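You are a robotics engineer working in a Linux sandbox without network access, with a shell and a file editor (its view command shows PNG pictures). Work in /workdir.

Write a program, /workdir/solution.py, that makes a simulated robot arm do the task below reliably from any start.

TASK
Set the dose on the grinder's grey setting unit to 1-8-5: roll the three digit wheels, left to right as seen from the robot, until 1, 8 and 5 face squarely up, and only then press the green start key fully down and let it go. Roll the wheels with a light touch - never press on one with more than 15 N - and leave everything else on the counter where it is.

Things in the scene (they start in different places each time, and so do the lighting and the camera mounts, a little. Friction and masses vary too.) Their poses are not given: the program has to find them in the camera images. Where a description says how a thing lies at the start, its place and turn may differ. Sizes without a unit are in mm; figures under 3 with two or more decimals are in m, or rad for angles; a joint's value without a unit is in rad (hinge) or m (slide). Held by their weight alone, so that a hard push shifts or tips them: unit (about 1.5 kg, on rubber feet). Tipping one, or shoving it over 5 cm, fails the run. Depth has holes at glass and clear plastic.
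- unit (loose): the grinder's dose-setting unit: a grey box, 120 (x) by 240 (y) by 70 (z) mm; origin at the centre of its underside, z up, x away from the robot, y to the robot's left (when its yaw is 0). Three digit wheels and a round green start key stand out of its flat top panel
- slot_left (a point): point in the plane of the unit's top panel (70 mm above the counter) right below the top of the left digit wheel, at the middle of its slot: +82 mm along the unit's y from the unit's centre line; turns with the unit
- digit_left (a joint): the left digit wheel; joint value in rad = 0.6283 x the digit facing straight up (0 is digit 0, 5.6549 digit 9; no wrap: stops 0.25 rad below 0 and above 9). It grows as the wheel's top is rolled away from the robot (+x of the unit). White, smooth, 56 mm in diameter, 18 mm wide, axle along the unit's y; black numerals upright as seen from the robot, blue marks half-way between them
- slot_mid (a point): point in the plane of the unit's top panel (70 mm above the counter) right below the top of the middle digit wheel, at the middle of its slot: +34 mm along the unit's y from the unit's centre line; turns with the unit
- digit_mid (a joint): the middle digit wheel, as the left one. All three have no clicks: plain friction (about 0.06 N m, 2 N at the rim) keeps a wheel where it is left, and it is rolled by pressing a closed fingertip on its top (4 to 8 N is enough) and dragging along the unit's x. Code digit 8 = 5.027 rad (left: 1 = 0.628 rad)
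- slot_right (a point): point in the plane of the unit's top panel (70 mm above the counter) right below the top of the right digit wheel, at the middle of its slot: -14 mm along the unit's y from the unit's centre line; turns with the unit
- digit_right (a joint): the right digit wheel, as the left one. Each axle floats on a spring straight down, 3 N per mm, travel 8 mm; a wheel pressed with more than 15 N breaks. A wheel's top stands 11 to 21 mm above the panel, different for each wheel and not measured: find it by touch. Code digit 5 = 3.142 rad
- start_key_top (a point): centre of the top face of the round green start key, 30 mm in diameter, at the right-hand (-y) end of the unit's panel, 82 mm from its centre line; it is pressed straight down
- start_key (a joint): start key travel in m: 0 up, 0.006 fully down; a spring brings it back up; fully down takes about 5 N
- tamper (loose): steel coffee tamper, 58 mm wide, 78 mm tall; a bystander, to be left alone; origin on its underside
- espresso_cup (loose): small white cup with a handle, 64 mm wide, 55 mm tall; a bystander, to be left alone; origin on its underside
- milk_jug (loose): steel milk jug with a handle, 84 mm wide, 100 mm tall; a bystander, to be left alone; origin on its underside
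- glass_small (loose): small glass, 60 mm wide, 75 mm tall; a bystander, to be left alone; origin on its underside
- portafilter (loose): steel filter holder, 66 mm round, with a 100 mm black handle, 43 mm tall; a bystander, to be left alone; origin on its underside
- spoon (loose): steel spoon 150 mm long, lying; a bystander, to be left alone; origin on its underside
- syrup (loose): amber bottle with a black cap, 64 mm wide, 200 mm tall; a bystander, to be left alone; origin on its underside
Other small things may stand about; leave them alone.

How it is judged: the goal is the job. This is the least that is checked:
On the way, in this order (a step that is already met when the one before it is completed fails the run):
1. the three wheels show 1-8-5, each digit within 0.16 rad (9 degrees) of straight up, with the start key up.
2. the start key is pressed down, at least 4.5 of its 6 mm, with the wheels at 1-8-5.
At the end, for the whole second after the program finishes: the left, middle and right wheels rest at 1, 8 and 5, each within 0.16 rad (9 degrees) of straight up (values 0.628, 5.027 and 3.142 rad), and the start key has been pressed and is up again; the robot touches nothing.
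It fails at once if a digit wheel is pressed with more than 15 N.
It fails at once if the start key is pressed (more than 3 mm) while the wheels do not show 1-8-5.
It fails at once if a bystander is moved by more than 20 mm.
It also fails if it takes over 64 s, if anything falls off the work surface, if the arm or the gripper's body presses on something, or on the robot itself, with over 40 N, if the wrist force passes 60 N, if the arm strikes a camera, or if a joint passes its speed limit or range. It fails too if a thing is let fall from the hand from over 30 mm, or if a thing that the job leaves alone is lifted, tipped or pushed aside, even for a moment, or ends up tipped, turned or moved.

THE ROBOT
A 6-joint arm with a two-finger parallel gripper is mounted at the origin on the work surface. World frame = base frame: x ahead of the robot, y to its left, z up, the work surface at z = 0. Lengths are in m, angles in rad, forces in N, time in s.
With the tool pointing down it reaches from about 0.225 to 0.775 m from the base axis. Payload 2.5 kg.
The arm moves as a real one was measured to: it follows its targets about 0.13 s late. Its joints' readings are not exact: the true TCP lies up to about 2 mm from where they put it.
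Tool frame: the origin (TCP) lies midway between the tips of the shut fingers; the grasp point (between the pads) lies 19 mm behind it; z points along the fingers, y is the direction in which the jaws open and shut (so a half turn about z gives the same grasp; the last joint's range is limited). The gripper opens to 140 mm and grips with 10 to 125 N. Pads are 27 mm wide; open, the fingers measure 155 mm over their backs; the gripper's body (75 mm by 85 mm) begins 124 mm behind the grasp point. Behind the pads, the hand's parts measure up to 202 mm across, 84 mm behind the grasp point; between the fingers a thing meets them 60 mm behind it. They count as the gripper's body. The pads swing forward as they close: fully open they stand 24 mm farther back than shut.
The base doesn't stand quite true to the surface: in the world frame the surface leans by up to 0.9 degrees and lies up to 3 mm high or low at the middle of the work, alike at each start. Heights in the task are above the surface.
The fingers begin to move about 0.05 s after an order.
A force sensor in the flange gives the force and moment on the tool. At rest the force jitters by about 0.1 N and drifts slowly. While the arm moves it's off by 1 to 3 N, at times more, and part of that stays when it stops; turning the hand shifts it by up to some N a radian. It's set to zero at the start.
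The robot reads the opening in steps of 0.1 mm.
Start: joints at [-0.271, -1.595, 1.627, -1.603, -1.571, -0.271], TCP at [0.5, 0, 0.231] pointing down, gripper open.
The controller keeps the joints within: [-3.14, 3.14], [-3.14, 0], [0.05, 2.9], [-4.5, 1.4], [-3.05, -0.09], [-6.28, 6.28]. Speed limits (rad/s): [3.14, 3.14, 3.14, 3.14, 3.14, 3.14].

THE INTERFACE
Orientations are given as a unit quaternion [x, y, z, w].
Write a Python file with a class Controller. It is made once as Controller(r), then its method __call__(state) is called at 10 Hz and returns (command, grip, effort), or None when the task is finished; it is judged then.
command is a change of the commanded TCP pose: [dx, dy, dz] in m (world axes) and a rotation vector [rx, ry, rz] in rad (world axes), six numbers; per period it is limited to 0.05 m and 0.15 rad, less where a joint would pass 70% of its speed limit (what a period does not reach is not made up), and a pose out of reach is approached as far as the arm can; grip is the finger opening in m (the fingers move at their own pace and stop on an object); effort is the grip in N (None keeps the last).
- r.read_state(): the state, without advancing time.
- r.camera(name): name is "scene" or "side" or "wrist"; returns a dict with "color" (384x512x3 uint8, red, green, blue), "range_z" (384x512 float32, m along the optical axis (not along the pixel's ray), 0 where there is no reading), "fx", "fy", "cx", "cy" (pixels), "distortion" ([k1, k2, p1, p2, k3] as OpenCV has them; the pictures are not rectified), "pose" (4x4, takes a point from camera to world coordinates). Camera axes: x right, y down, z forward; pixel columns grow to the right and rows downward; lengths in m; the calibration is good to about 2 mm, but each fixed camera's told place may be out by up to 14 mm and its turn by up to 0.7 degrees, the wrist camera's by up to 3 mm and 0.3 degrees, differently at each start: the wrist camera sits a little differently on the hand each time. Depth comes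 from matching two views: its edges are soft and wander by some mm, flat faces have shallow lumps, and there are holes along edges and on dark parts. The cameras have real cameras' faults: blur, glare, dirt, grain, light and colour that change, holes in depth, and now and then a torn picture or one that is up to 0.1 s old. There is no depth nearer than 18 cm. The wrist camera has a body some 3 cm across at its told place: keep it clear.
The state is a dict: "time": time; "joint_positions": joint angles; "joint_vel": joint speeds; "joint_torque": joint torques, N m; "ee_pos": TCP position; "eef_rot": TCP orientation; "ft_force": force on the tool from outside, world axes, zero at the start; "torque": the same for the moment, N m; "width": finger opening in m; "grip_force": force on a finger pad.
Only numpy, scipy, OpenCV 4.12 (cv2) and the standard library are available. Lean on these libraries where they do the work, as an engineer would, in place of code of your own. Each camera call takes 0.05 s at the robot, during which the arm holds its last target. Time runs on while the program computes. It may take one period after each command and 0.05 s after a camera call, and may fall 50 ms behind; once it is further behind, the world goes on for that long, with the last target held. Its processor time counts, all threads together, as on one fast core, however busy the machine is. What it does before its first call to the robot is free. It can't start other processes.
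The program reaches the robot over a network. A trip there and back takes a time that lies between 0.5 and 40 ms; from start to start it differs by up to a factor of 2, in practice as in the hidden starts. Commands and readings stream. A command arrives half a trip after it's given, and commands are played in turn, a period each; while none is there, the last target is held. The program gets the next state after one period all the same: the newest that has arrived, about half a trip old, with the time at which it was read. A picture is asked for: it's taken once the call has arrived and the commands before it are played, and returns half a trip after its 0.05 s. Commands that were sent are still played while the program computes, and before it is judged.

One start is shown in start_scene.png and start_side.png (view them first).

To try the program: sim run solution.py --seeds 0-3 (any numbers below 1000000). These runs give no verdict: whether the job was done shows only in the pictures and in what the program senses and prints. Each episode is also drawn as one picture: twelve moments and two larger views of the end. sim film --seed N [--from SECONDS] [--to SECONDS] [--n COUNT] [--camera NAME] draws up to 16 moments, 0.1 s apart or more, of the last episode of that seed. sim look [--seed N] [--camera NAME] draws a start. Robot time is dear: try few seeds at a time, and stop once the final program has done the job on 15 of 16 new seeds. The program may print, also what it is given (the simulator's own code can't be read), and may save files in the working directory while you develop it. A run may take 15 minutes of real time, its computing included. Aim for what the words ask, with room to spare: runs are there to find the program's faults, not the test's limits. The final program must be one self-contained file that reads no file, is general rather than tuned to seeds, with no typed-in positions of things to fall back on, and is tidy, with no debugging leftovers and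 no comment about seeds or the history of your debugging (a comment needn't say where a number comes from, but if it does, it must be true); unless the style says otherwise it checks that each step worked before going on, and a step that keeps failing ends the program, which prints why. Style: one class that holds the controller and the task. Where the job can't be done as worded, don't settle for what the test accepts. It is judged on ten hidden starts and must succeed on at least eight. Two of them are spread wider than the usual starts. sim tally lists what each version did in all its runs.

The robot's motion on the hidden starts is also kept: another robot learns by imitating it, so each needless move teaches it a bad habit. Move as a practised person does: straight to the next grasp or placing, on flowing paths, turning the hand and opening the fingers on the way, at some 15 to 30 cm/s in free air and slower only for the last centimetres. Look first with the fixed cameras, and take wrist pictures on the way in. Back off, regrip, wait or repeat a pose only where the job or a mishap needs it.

View /workdir/start_scene.png

View /workdir/start_side.png

```bash
cd /workdir; ls -la; sim --help; sim run --help; sim look --help; sim film --help; python3 -V; nproc
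```

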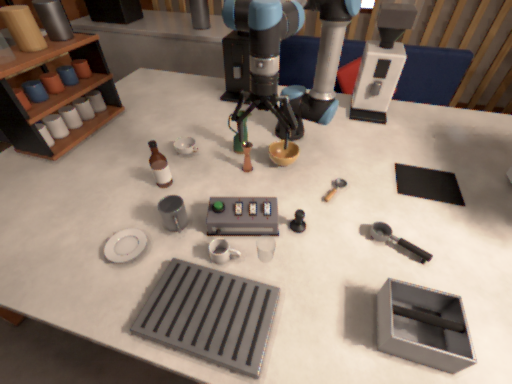

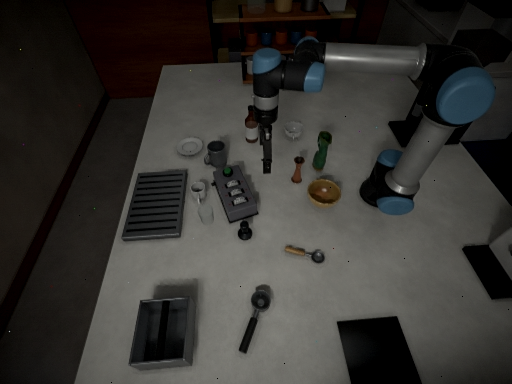

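```text
total 476
drwxr-xr-x  3 agent agent   4096 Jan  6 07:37 .
drwxr-xr-x 23 root  root    4096 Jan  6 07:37 ..
drwxr-xr-x  2 agent agent   4096 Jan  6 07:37 pics
-rw-r--r--  1 agent agent 248486 Jan  1  1970 start_scene.png
-rw-r--r--  1 agent agent 222286 Jan  1  1970 start_side.png
usage: sim [-h] {run,look,film,tally} ...

positional arguments:
  {run,look,film,tally}

options:
  -h, --help            show this help message and exit
usage: sim run [-h] [--seeds SEEDS] [--film] program

positional arguments:
  program

options:
  -h, --help     show this help message and exit
  --seeds SEEDS
  --film
usage: sim look [-h] [--seed SEED] [--camera CAMERA]

options:
  -h, --help       show this help message and exit
  --seed SEED
  --camera CAMERA
usage: sim film [-h] [--seed SEED] [--from START] [--to STOP] [--n N]
                [--camera CAMERA]

options:
  -h, --help       show this help message and exit
  --seed SEED
  --from START
  --to STOP
  --n N
  --camera CAMERA
Python 3.13.15
4
```

```bash
cd /workdir; mkdir -p d; cat > probe.py <<'E'
import numpy as np, pickle, time, os
class Controller:
    def __init__(s,r):
        s.r=r
    def __call__(s,st):
        d={n:s.r.camera(n) for n in ("scene","side","wrist")}
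        d['st']=st
        n=len([f for f in os.listdir('d') if f.startswith('s')])
        pickle.dump(d,open(f'd/s{n}.pkl','wb'))
        if n==0:
            print(st)
            for k in ("scene","side","wrist"): print(k,{a:b for a,b in d[k].items() if a not in('color','range_z')})
        return None
E
time sim run probe.py --seeds 0-11; ls d pics; python3 -c "import cv2,scipy,matplotlib,PIL"
```

```text
seed 0: ran (1.45 s)
  peaks (forces smoothed over 0.04 s; joint_speed as a share of its limit): {'wrist_N': 0.01, 'joint_speed': 0.0}
  printed:
    {'time': 0.0, 'joint_positions': array([-0.271308, -1.5945  ,  1.627212, -1.6035  , -1.5708  , -0.27132 ]), 'joint_vel': array([ 5.23782898e-04, -4.71187495e-04, -1.58449017e-03, -1.06524918e-05,
           -1.58928275e-03,  3.33903479e-06]), 'joint_torque': array([ 2.38092089e-01, -2.30937076e+01, -2.36653154e+01, -2.63506777e+00,
           -3.21707259e-03,  1.06665795e-02]), 'ee_pos': array([5.00004331e-01, 1.72920814e-06, 2.31192960e-01]), 'eef_rot': array([ 1.00000000e+00,  6.00000765e-06, -4.50330370e-06,  6.53638330e-07]), 'ft_force': array([0., 0., 0.]), 'torque': array([-3.89479293e-05, -5.48009808e-04,  3.31496832e-04]), 'grip_force': 0.0, 'width': 0.14006}
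    scene {'fx': 269.36888888888893, 'fy': 269.36888888888893, 'cx': 255.5, 'cy': 191.5, 'distortion': array([ 0.003 , -0.0001,  0.    ,  0.    ,  0.    ]), 'pose': array([[-0.29509944,  0.6763596 , -0.67487333,  1.16950533],
           [ 0.95544975,  0.21308014, -0.20423668,  0.18557369],
           [ 0.00566466, -0.70507768, -0.70910745,  0.77505055],
           [ 0.        ,  0.        ,  0.        ,  1.        ]])}
    side {'fx': 281.38666666666666, 'fy': 281.38666666666666, 'cx': 259.21200000000005, 'cy': 188.0546666666667, 'distortion': array([0., 0., 0., 0., 0.]), 'pose': array([[-0.99892856,  0.02807327, -0.03679168,  0.56416775],
           [ 0.04530582,  0.75538878, -0.65370878,  0.71721075],
           [ 0.00944028, -0.65467525, -0.75585131,  0.9333282 ],
           [ 0.        ,  0.        ,  0.        ,  1.        ]])}
    wrist {'fx': 185.9648105436573, 'fy': 185.89522240527182, 'cx': 263.0281713344316, 'cy': 195.2451070840198, 'distortion': array([0., 0., 0., 0., 0.]), 'pose': array([[-4.12266517e-04, -9.74491112e-01, -2.24425718e-01,
             5.75909916e-01],
           [-9.99999903e-01,  3.66447806e-04,  2.45811163e-04,
             1.73805201e-02],
           [-1.57300481e-04,  2.24425798e-01, -9.74491168e-01,
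             4.56245834e-01],
           [ 0.00000000e+00,  0.00000000e+00,  0.00000000e+00,
             1.00000000e+00]])}
seed 1: ran (1.45 s)
  peaks (forces smoothed over 0.04 s; joint_speed as a share of its limit): {'wrist_N': 0.01, 'joint_speed': 0.0}
seed 2: ran (1.45 s)
  peaks (forces smoothed over 0.04 s; joint_speed as a share of its limit): {'wrist_N': 0.01, 'joint_speed': 0.0}
seed 3: ran (1.45 s)
  peaks (forces smoothed over 0.04 s; joint_speed as a share of its limit): {'wrist_N': 0.01, 'joint_speed': 0.0}
seed 4: ran (1.45 s)
  peaks (forces smoothed over 0.04 s; joint_speed as a share of its limit): {'wrist_N': 0.01, 'joint_speed': 0.0}
seed 5: ran (1.45 s)
  peaks (forces smoothed over 0.04 s; joint_speed as a share of its limit): {'wrist_N': 0.01, 'joint_speed': 0.0}
seed 6: ran (1.46 s)
  peaks (forces smoothed over 0.04 s; joint_speed as a share of its limit): {'wrist_N': 0.01, 'joint_speed': 0.0}
seed 7: ran (1.46 s)
  peaks (forces smoothed over 0.04 s; joint_speed as a share of its limit): {'wrist_N': 0.01, 'joint_speed': 0.0}
seed 8: ran (1.45 s)
  peaks (forces smoothed over 0.04 s; joint_speed as a share of its limit): {'wrist_N': 0.01, 'joint_speed': 0.0}
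seed 9: ran (1.45 s)
  peaks (forces smoothed over 0.04 s; joint_speed as a share of its limit): {'wrist_N': 0.01, 'joint_speed': 0.0}
seed 10: ran (1.45 s)
  peaks (forces smoothed over 0.04 s; joint_speed as a share of its limit): {'wrist_N': 0.01, 'joint_speed': 0.0}
seed 11: ran (1.46 s)
  peaks (forces smoothed over 0.04 s; joint_speed as a share of its limit): {'wrist_N': 0.01, 'joint_speed': 0.0}
12 run
d:
s0.pkl
s1.pkl
s10.pkl
s11.pkl
s2.pkl
s3.pkl
s4.pkl
s5.pkl
s6.pkl
s7.pkl
s8.pkl
s9.pkl

pics:

real	0m17.603s
user	0m0.030s
sys	0m0.004s
Traceback (most recent call last):
  File "<string>", line 1, in <module>
    import cv2,scipy,matplotlib,PIL
ModuleNotFoundError: No module named 'matplotlib'
```

```bash
cd /workdir; cat > v.py <<'E'
import pickle,cv2,numpy as np
D=[pickle.load(open(f'd/s{i}.pkl','rb')) for i in range(12)]
for c in ('scene','side','wrist'):
    im=np.vstack([np.hstack([D[r*4+k][c]['color'] for k in range(4)]) for r in range(3)])
    cv2.imwrite(f'pics/all_{c}.png',im[...,::-1])
d=D[0]
def dep(c):
    z=c['range_z']; v,u=np.mgrid[:384,:512]
    P=np.stack([(u-c['cx'])/c['fx']*z,(v-c['cy'])/c['fy']*z,z],-1)@c['pose'][:3,:3].T+c['pose'][:3,3]
    o=cv2.applyColorMap(np.clip((P[...,2]+.02)/.14*255,0,255).astype('u1'),cv2.COLORMAP_JET);o[z==0]=0;return o
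cv2.imwrite('pics/dep.png',np.vstack([np.hstack([dep(D[i][c]) for c in('scene','side','wrist')]) for i in (0,1,2)]))
E
python3 v.py
```

View /workdir/pics/all_wrist.png

View /workdir/pics/all_scene.png

View /workdir/pics/dep.png

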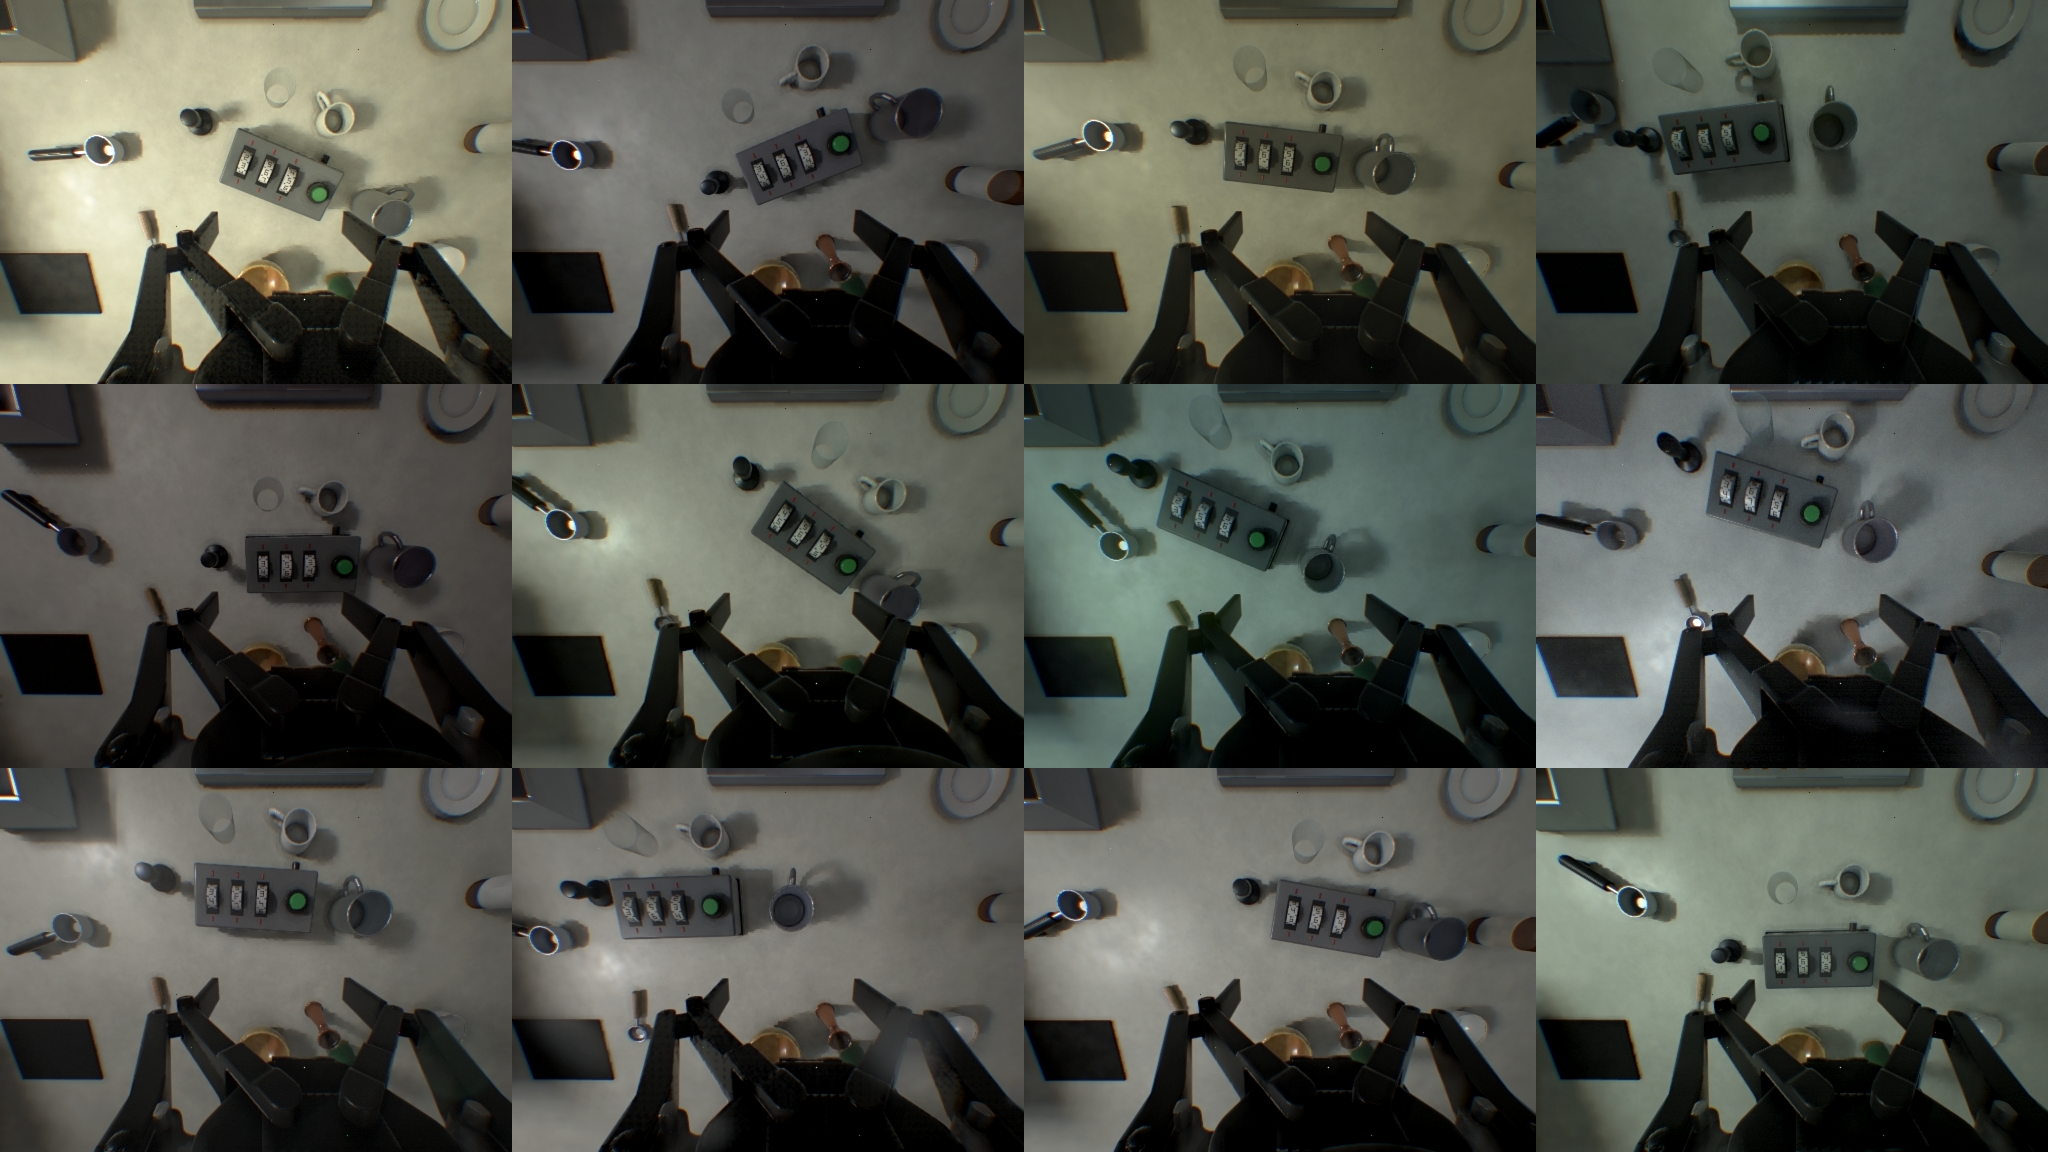

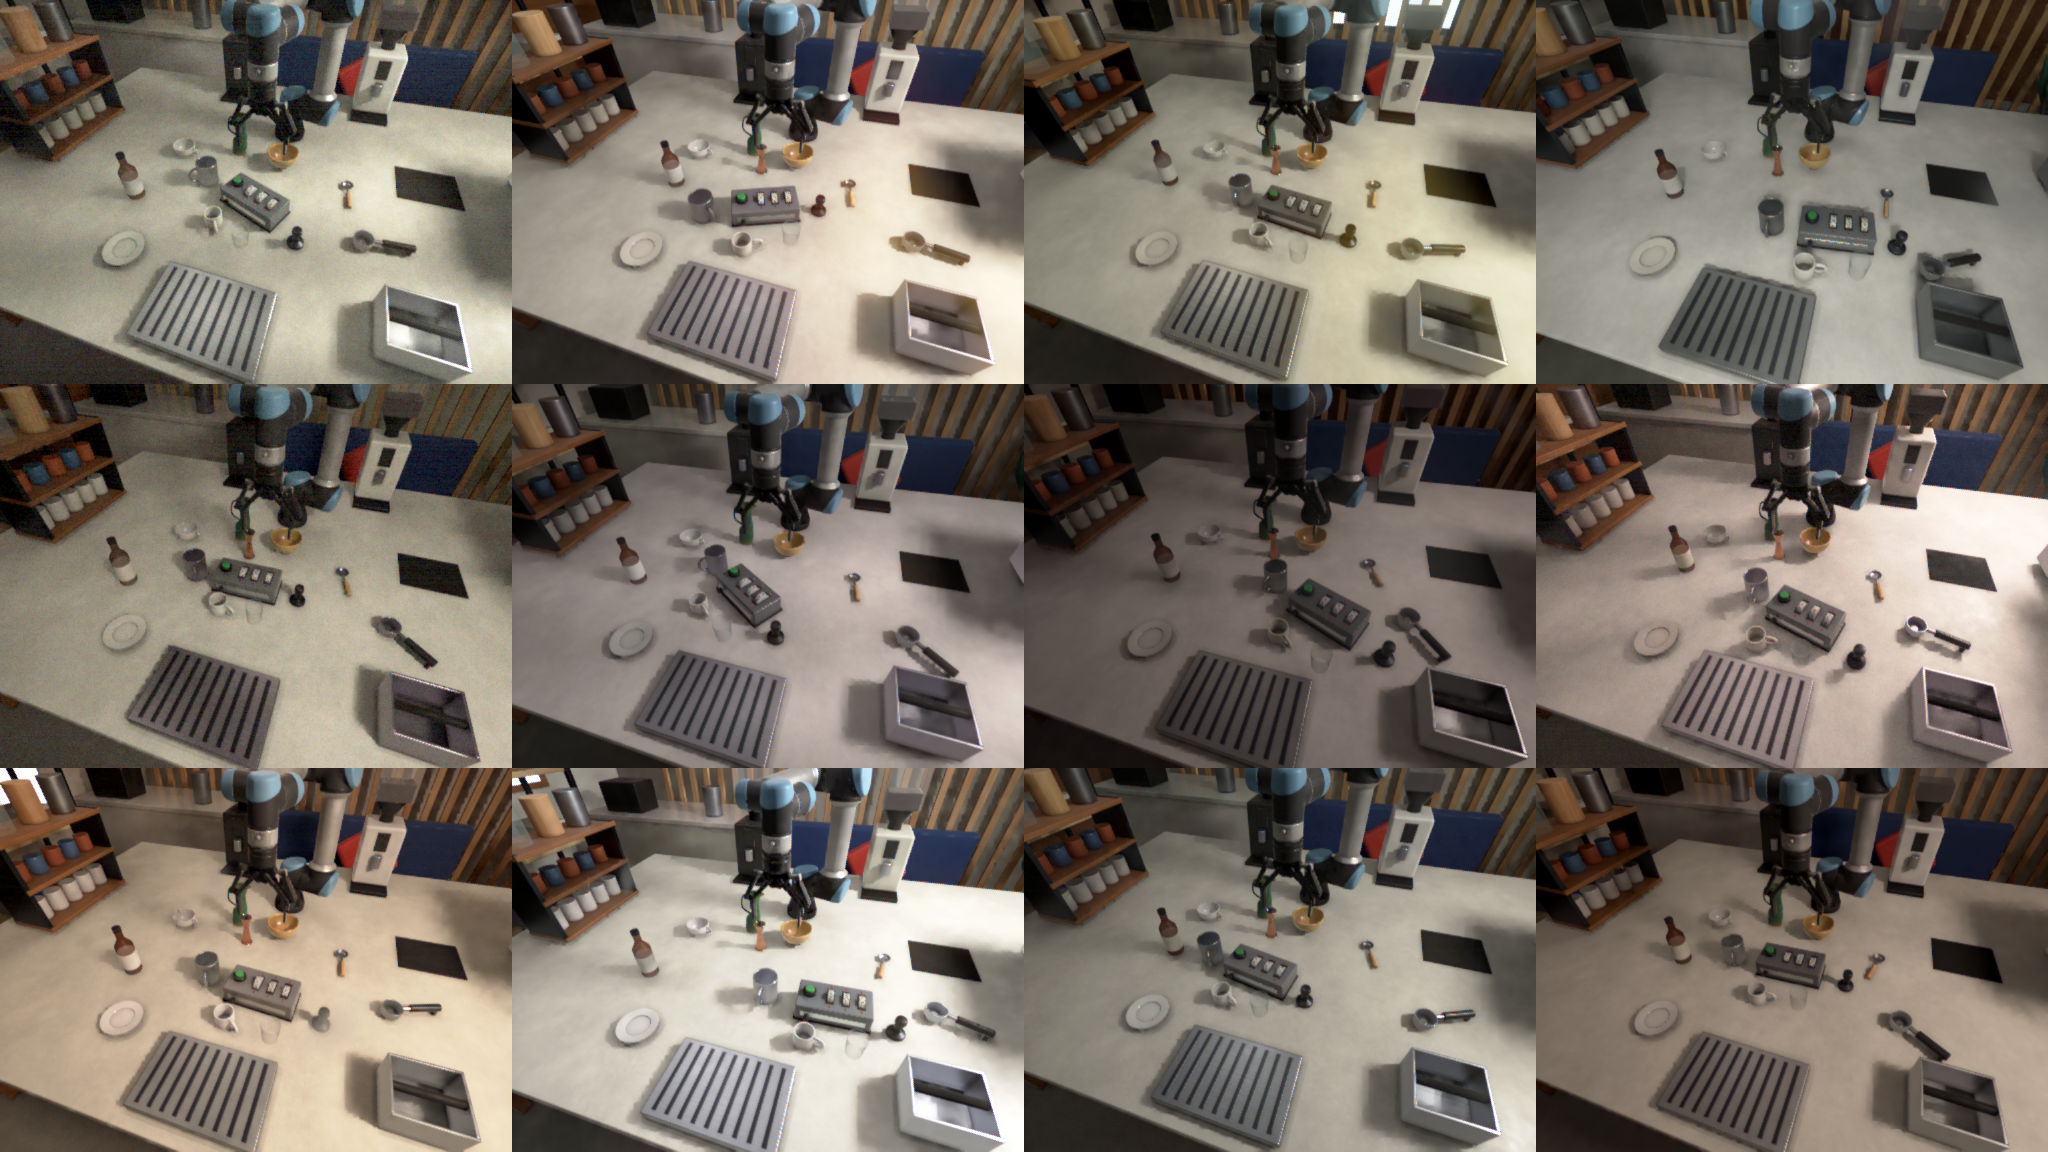

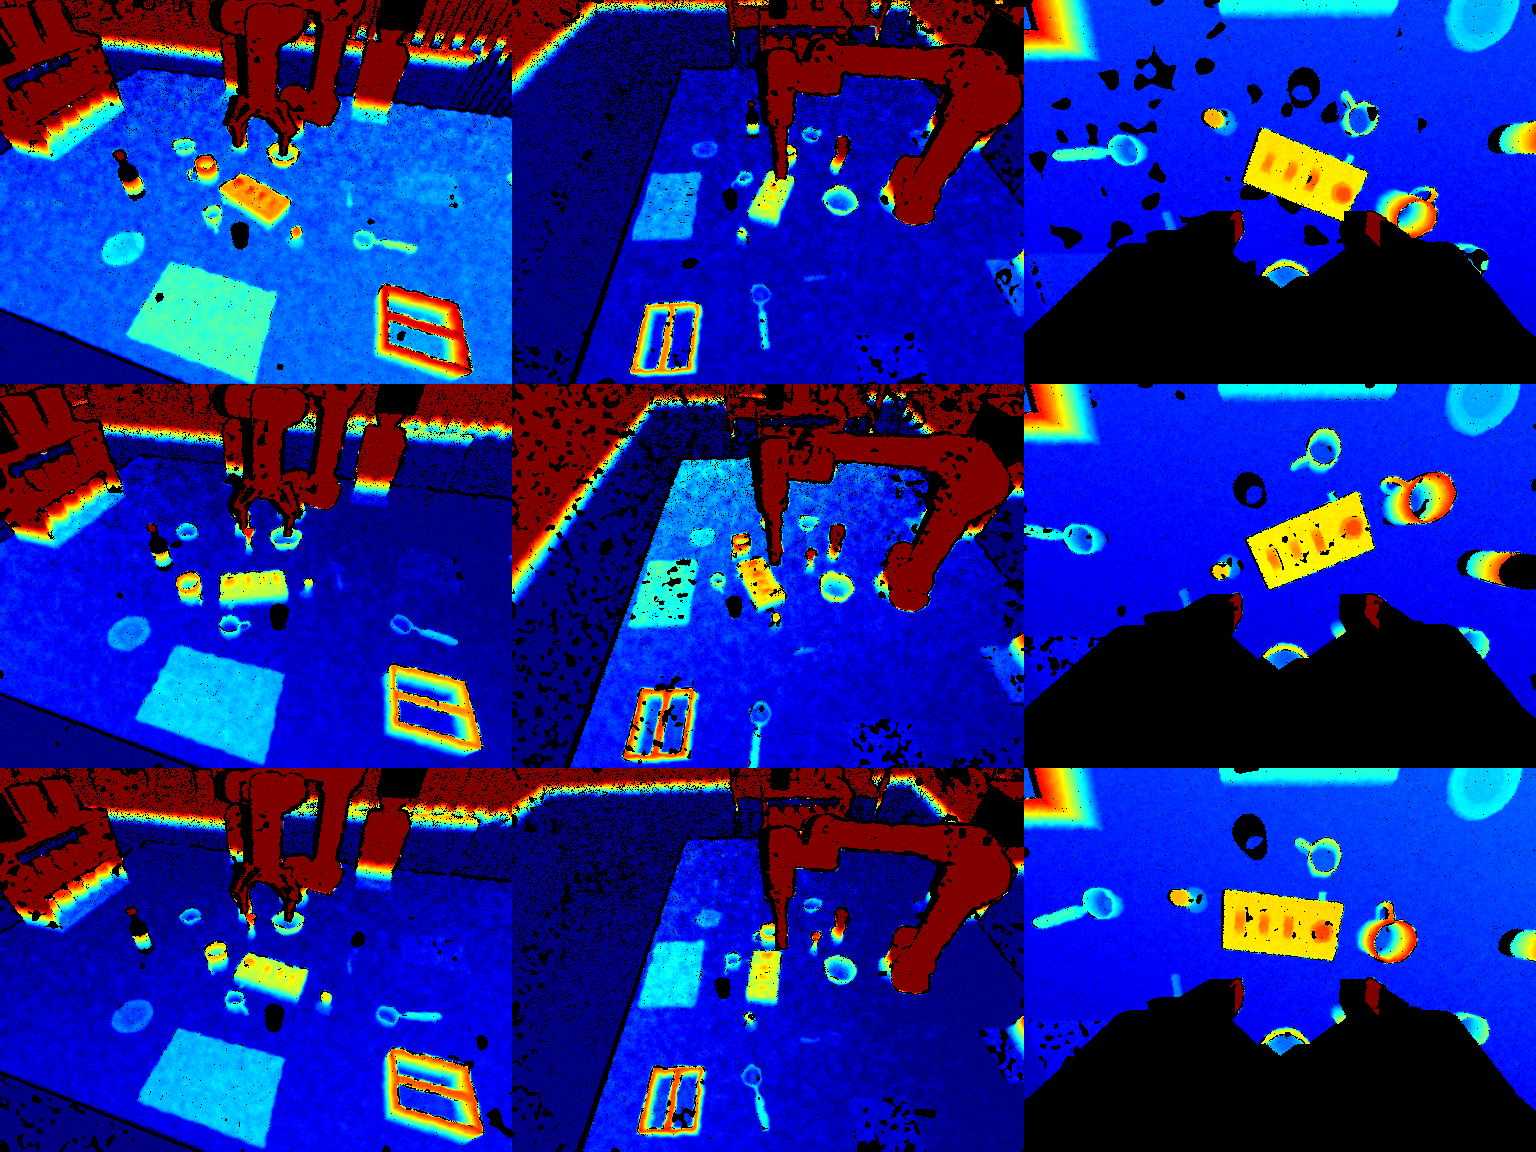

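```bash
cd /workdir; cat > loc.py <<'E'
import numpy as np, cv2
def cloud(c):
    z=c['range_z']; v,u=np.mgrid[:384,:512]
    P=np.stack([(u-c['cx'])/c['fx']*z,(v-c['cy'])/c['fy']*z,z],-1)@c['pose'][:3,:3].T+c['pose'][:3,3]
    return P,z>0
def locate(c):
    P,ok=cloud(c)
    ok&=(P[...,0]>.2)&(P[...,0]<.9)&(abs(P[...,1])<.45)
    Q=P[ok][::7]; pl=np.zeros(3)
    for tol in (.03,.012,.006,.004):
        A=np.c_[Q[:,:2],np.ones(len(Q))]; m=abs(Q[:,2]-A@pl)<tol
        pl=np.linalg.lstsq(A[m],Q[m,2],rcond=None)[0]
    h=P[...,2]-P[...,0]*pl[0]-P[...,1]*pl[1]-pl[2]
    m=(ok&(h>.06)&(h<.095)).astype('u1')
    m=cv2.morphologyEx(m,cv2.MORPH_OPEN,np.ones((5,5),'u1'))
    n,lab,stt,_=cv2.connectedComponentsWithStats(m)
    best=None
    for i in range(1,n):
        if stt[i,4]<200: continue
        (x,y),(w,l),a=cv2.minAreaRect(P[lab==i][:,:2].astype('f4'))
        if w>l: w,l,a=l,w,a+90
        e=abs(w-.12)+abs(l-.24)
        a=(a+90)%180-90
        if best is None or e<best[0]: best=(e,x,y,np.radians(a),np.median(P[lab==i][:,2]),pl)
    return best
if __name__=='__main__':
    import pickle
    np.set_printoptions(precision=4,suppress=True)
    for i in range(12):
        d=pickle.load(open(f'd/s{i}.pkl','rb'))
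        for k in ('scene','side','wrist'):
            b=locate(d[k]);print(i,k,np.array(b[:5]),b[5])
E
python3 loc.py
cat > probe.py <<E
$(sed '/^if __name__/,$d' loc.py)
E
cat >> probe.py <<'E'
import pickle,os
from scipy.spatial.transform import Rotation as R
class Controller:
    def __init__(s,r):
        s.r=r; s.g=s.run(); s.log=[]; s.pics=[]
    def __call__(s,st):
        s.st=st; s.log.append(st)
        return next(s.g,None)
    def go(s,p,rot,n):
        p0=s.p.copy(); rv=(rot*s.R.inv()).as_rotvec(); pr=0
        for k in range(1,n+1):
            t=k/n; f=t*t*(3-2*t); d=f-pr; pr=f
            yield np.r_[(p-p0)*d,rv*d],0.0,40
        s.p=p;s.R=rot
    def run(s):
        s.p=s.st['ee_pos'].copy(); s.R=R.from_quat(s.st['eef_rot'])
        c=s.r.camera('wrist'); e,x,y,a,z,pl=locate(c)
        U=R.from_euler('z',a); o=np.array([x,y,z]); rot=U*R.from_quat([1,0,0,0])
        for q,n in (([-.05,.034,.035],12),([-.025,.082,.03],6),([0,.034,.03],6),([-.025,-.014,.03],6)):
            yield from s.go(o+U.apply(q),rot,n)
            for k in range(3): yield np.zeros(6),0.,40
            s.pics.append((s.r.camera('wrist'),s.st))
        n=len([f for f in os.listdir('d') if f.startswith('c')])
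        pickle.dump(dict(pics=s.pics,log=s.log,u=(x,y,z,a)),open(f'd/c{n}.pkl','wb'))
E
sim run probe.py --seeds 0-3
cat > v.py <<'E'
import pickle,cv2,numpy as np
D=[pickle.load(open(f'd/c{i}.pkl','rb')) for i in range(4)]
im=np.vstack([np.hstack([cv2.resize(p[0]['color'][130:250,180:350],None,fx=3,fy=3,interpolation=cv2.INTER_CUBIC) for p in d['pics']]) for d in D])
cv2.imwrite('pics/a.png',im[...,::-1])
cv2.imwrite('pics/b.png',cv2.resize(D[0]['pics'][0][0]['color'],None,fx=3,fy=3,interpolation=cv2.INTER_CUBIC)[...,::-1])
E
python3 v.py
```

View /workdir/pics/a.png

View /workdir/pics/b.png

```text
0 scene [ 0.0127  0.5179 -0.0176 -0.405   0.0813] [0.0023 0.0038 0.0096]
0 side [ 0.008   0.5205 -0.0122 -0.3796  0.0596] [ 0.0016  0.0001 -0.012 ]
0 wrist [ 0.0015  0.5256 -0.0206 -0.3793  0.0707] [ 0.0159 -0.0011 -0.0084]
1 scene [ 0.0061  0.5604 -0.0281  0.3823  0.0606] [ 0.0129 -0.0092 -0.0176]
1 side [ 0.0081  0.5617 -0.0269  0.3717  0.074 ] [ 0.0133 -0.017  -0.0048]
1 wrist [ 0.0017  0.5622 -0.0308  0.3868  0.0698] [ 0.0156 -0.0028 -0.0101]
2 scene [ 0.01    0.5603  0.0414 -0.1085  0.0613] [ 0.0107  0.0057 -0.016 ]
2 side [ 0.0097  0.5803  0.0433 -0.1044  0.0628] [ 0.0191  0.001  -0.0192]
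2 wrist [ 0.0033  0.5637  0.0295 -0.1141  0.072 ] [ 0.0171 -0.0075 -0.0077]
3 scene [0.0087 0.6115 0.1676 0.1293 0.0653] [ 0.011   0.0022 -0.0128]
3 side [0.006  0.5997 0.1617 0.1196 0.0601] [ 0.0059 -0.0069 -0.0125]
3 wrist [0.002  0.6043 0.1704 0.12   0.0691] [ 0.0157 -0.0039 -0.0107]
4 scene [ 0.0024  0.5172 -0.0666  0.0778  0.0724] [ 0.0042 -0.0094 -0.0012]
4 side [ 0.0116  0.5132 -0.0557  0.0401  0.0667] [ 0.0127  0.0004 -0.0091]
4 wrist [ 0.0035  0.5167 -0.0645  0.0312  0.0701] [ 0.0169 -0.0056 -0.0096]
5 scene [ 0.0056  0.5563 -0.0617 -0.609   0.0797] [ 0.0032 -0.0039  0.007 ]
5 side [ 0.0034  0.563  -0.0621 -0.6337  0.0582] [ 0.0052  0.0014 -0.0165]
5 wrist [ 0.0032  0.5664 -0.0633 -0.6022  0.0682] [ 0.0155 -0.0043 -0.0116]
6 scene [ 0.0141  0.5886  0.1594 -0.4289  0.067 ] [ 0.004  -0.0008 -0.0065]
6 side [ 0.0061  0.6037  0.1603 -0.4154  0.0692] [ 0.0103 -0.0045 -0.0065]
6 wrist [ 0.0026  0.6027  0.1501 -0.4047  0.0717] [ 0.014  -0.0062 -0.0062]
7 scene [ 0.009   0.6497  0.0771 -0.2697  0.0739] [ 0.0151 -0.0028 -0.0065]
7 side [ 0.0034  0.6384  0.0814 -0.2999  0.0683] [ 0.0202 -0.0062 -0.0143]
7 wrist [ 0.0026  0.6418  0.0721 -0.2821  0.0741] [ 0.0154 -0.0036 -0.0063]
8 scene [ 0.0017  0.6049  0.0416 -0.0608  0.0641] [ 0.0153  0.0047 -0.0168]
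8 side [ 0.0078  0.6194  0.0487 -0.0515  0.0483] [ 0.0057  0.0025 -0.0261]
8 wrist [ 0.0057  0.6169  0.0345 -0.0632  0.0736] [ 0.0202 -0.0062 -0.0092]
9 scene [0.0156 0.6083 0.2204 0.0127 0.0599] [ 0.0175 -0.013  -0.0195]
9 side [0.0015 0.5934 0.2107 0.0104 0.0732] [ 0.0065 -0.0086  0.0004]
9 wrist [0.0039 0.6008 0.2202 0.0339 0.0698] [ 0.0161 -0.0076 -0.0091]
10 scene [ 0.0084  0.5762 -0.0614 -0.1622  0.068 ] [ 0.0161  0.0003 -0.0121]
10 side [ 0.0281  0.5774 -0.0393 -0.2073  0.0695] [ 0.0052  0.0024 -0.0045]
10 wrist [ 0.0033  0.5769 -0.0747 -0.1735  0.0683] [ 0.0169 -0.0027 -0.0126]
11 scene [ 0.0118  0.4796 -0.0316  0.0224  0.065 ] [ 0.0047 -0.0072 -0.0077]
11 side [ 0.0123  0.502  -0.0153  0.0185  0.0767] [ 0.0108 -0.0028 -0.0001]
11 wrist [ 0.0054  0.4902 -0.0247  0.0289  0.0675] [ 0.0158 -0.0095 -0.0114]
seed 0: ran (5.76 s)
  peaks (forces smoothed over 0.04 s; joint_speed as a share of its limit): {'wrist_N': 0.71, 'joint_speed': 0.17}
seed 1: ran (5.76 s)
  peaks (forces smoothed over 0.04 s; joint_speed as a share of its limit): {'wrist_N': 1.11, 'joint_speed': 0.15}
seed 2: ran (5.76 s)
  peaks (forces smoothed over 0.04 s; joint_speed as a share of its limit): {'wrist_N': 0.71, 'joint_speed': 0.13}
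seed 3: ran (5.76 s)
  peaks (forces smoothed over 0.04 s; joint_speed as a share of its limit): {'wrist_N': 0.71, 'joint_speed': 0.16}
seed 0 drawn, picture: /workdir/pics/film_16_0.png
seed 1 drawn, picture: /workdir/pics/film_16_1.png
seed 2 drawn, picture: /workdir/pics/film_16_2.png
seed 3 drawn, picture: /workdir/pics/film_16_3.png
4 run
```

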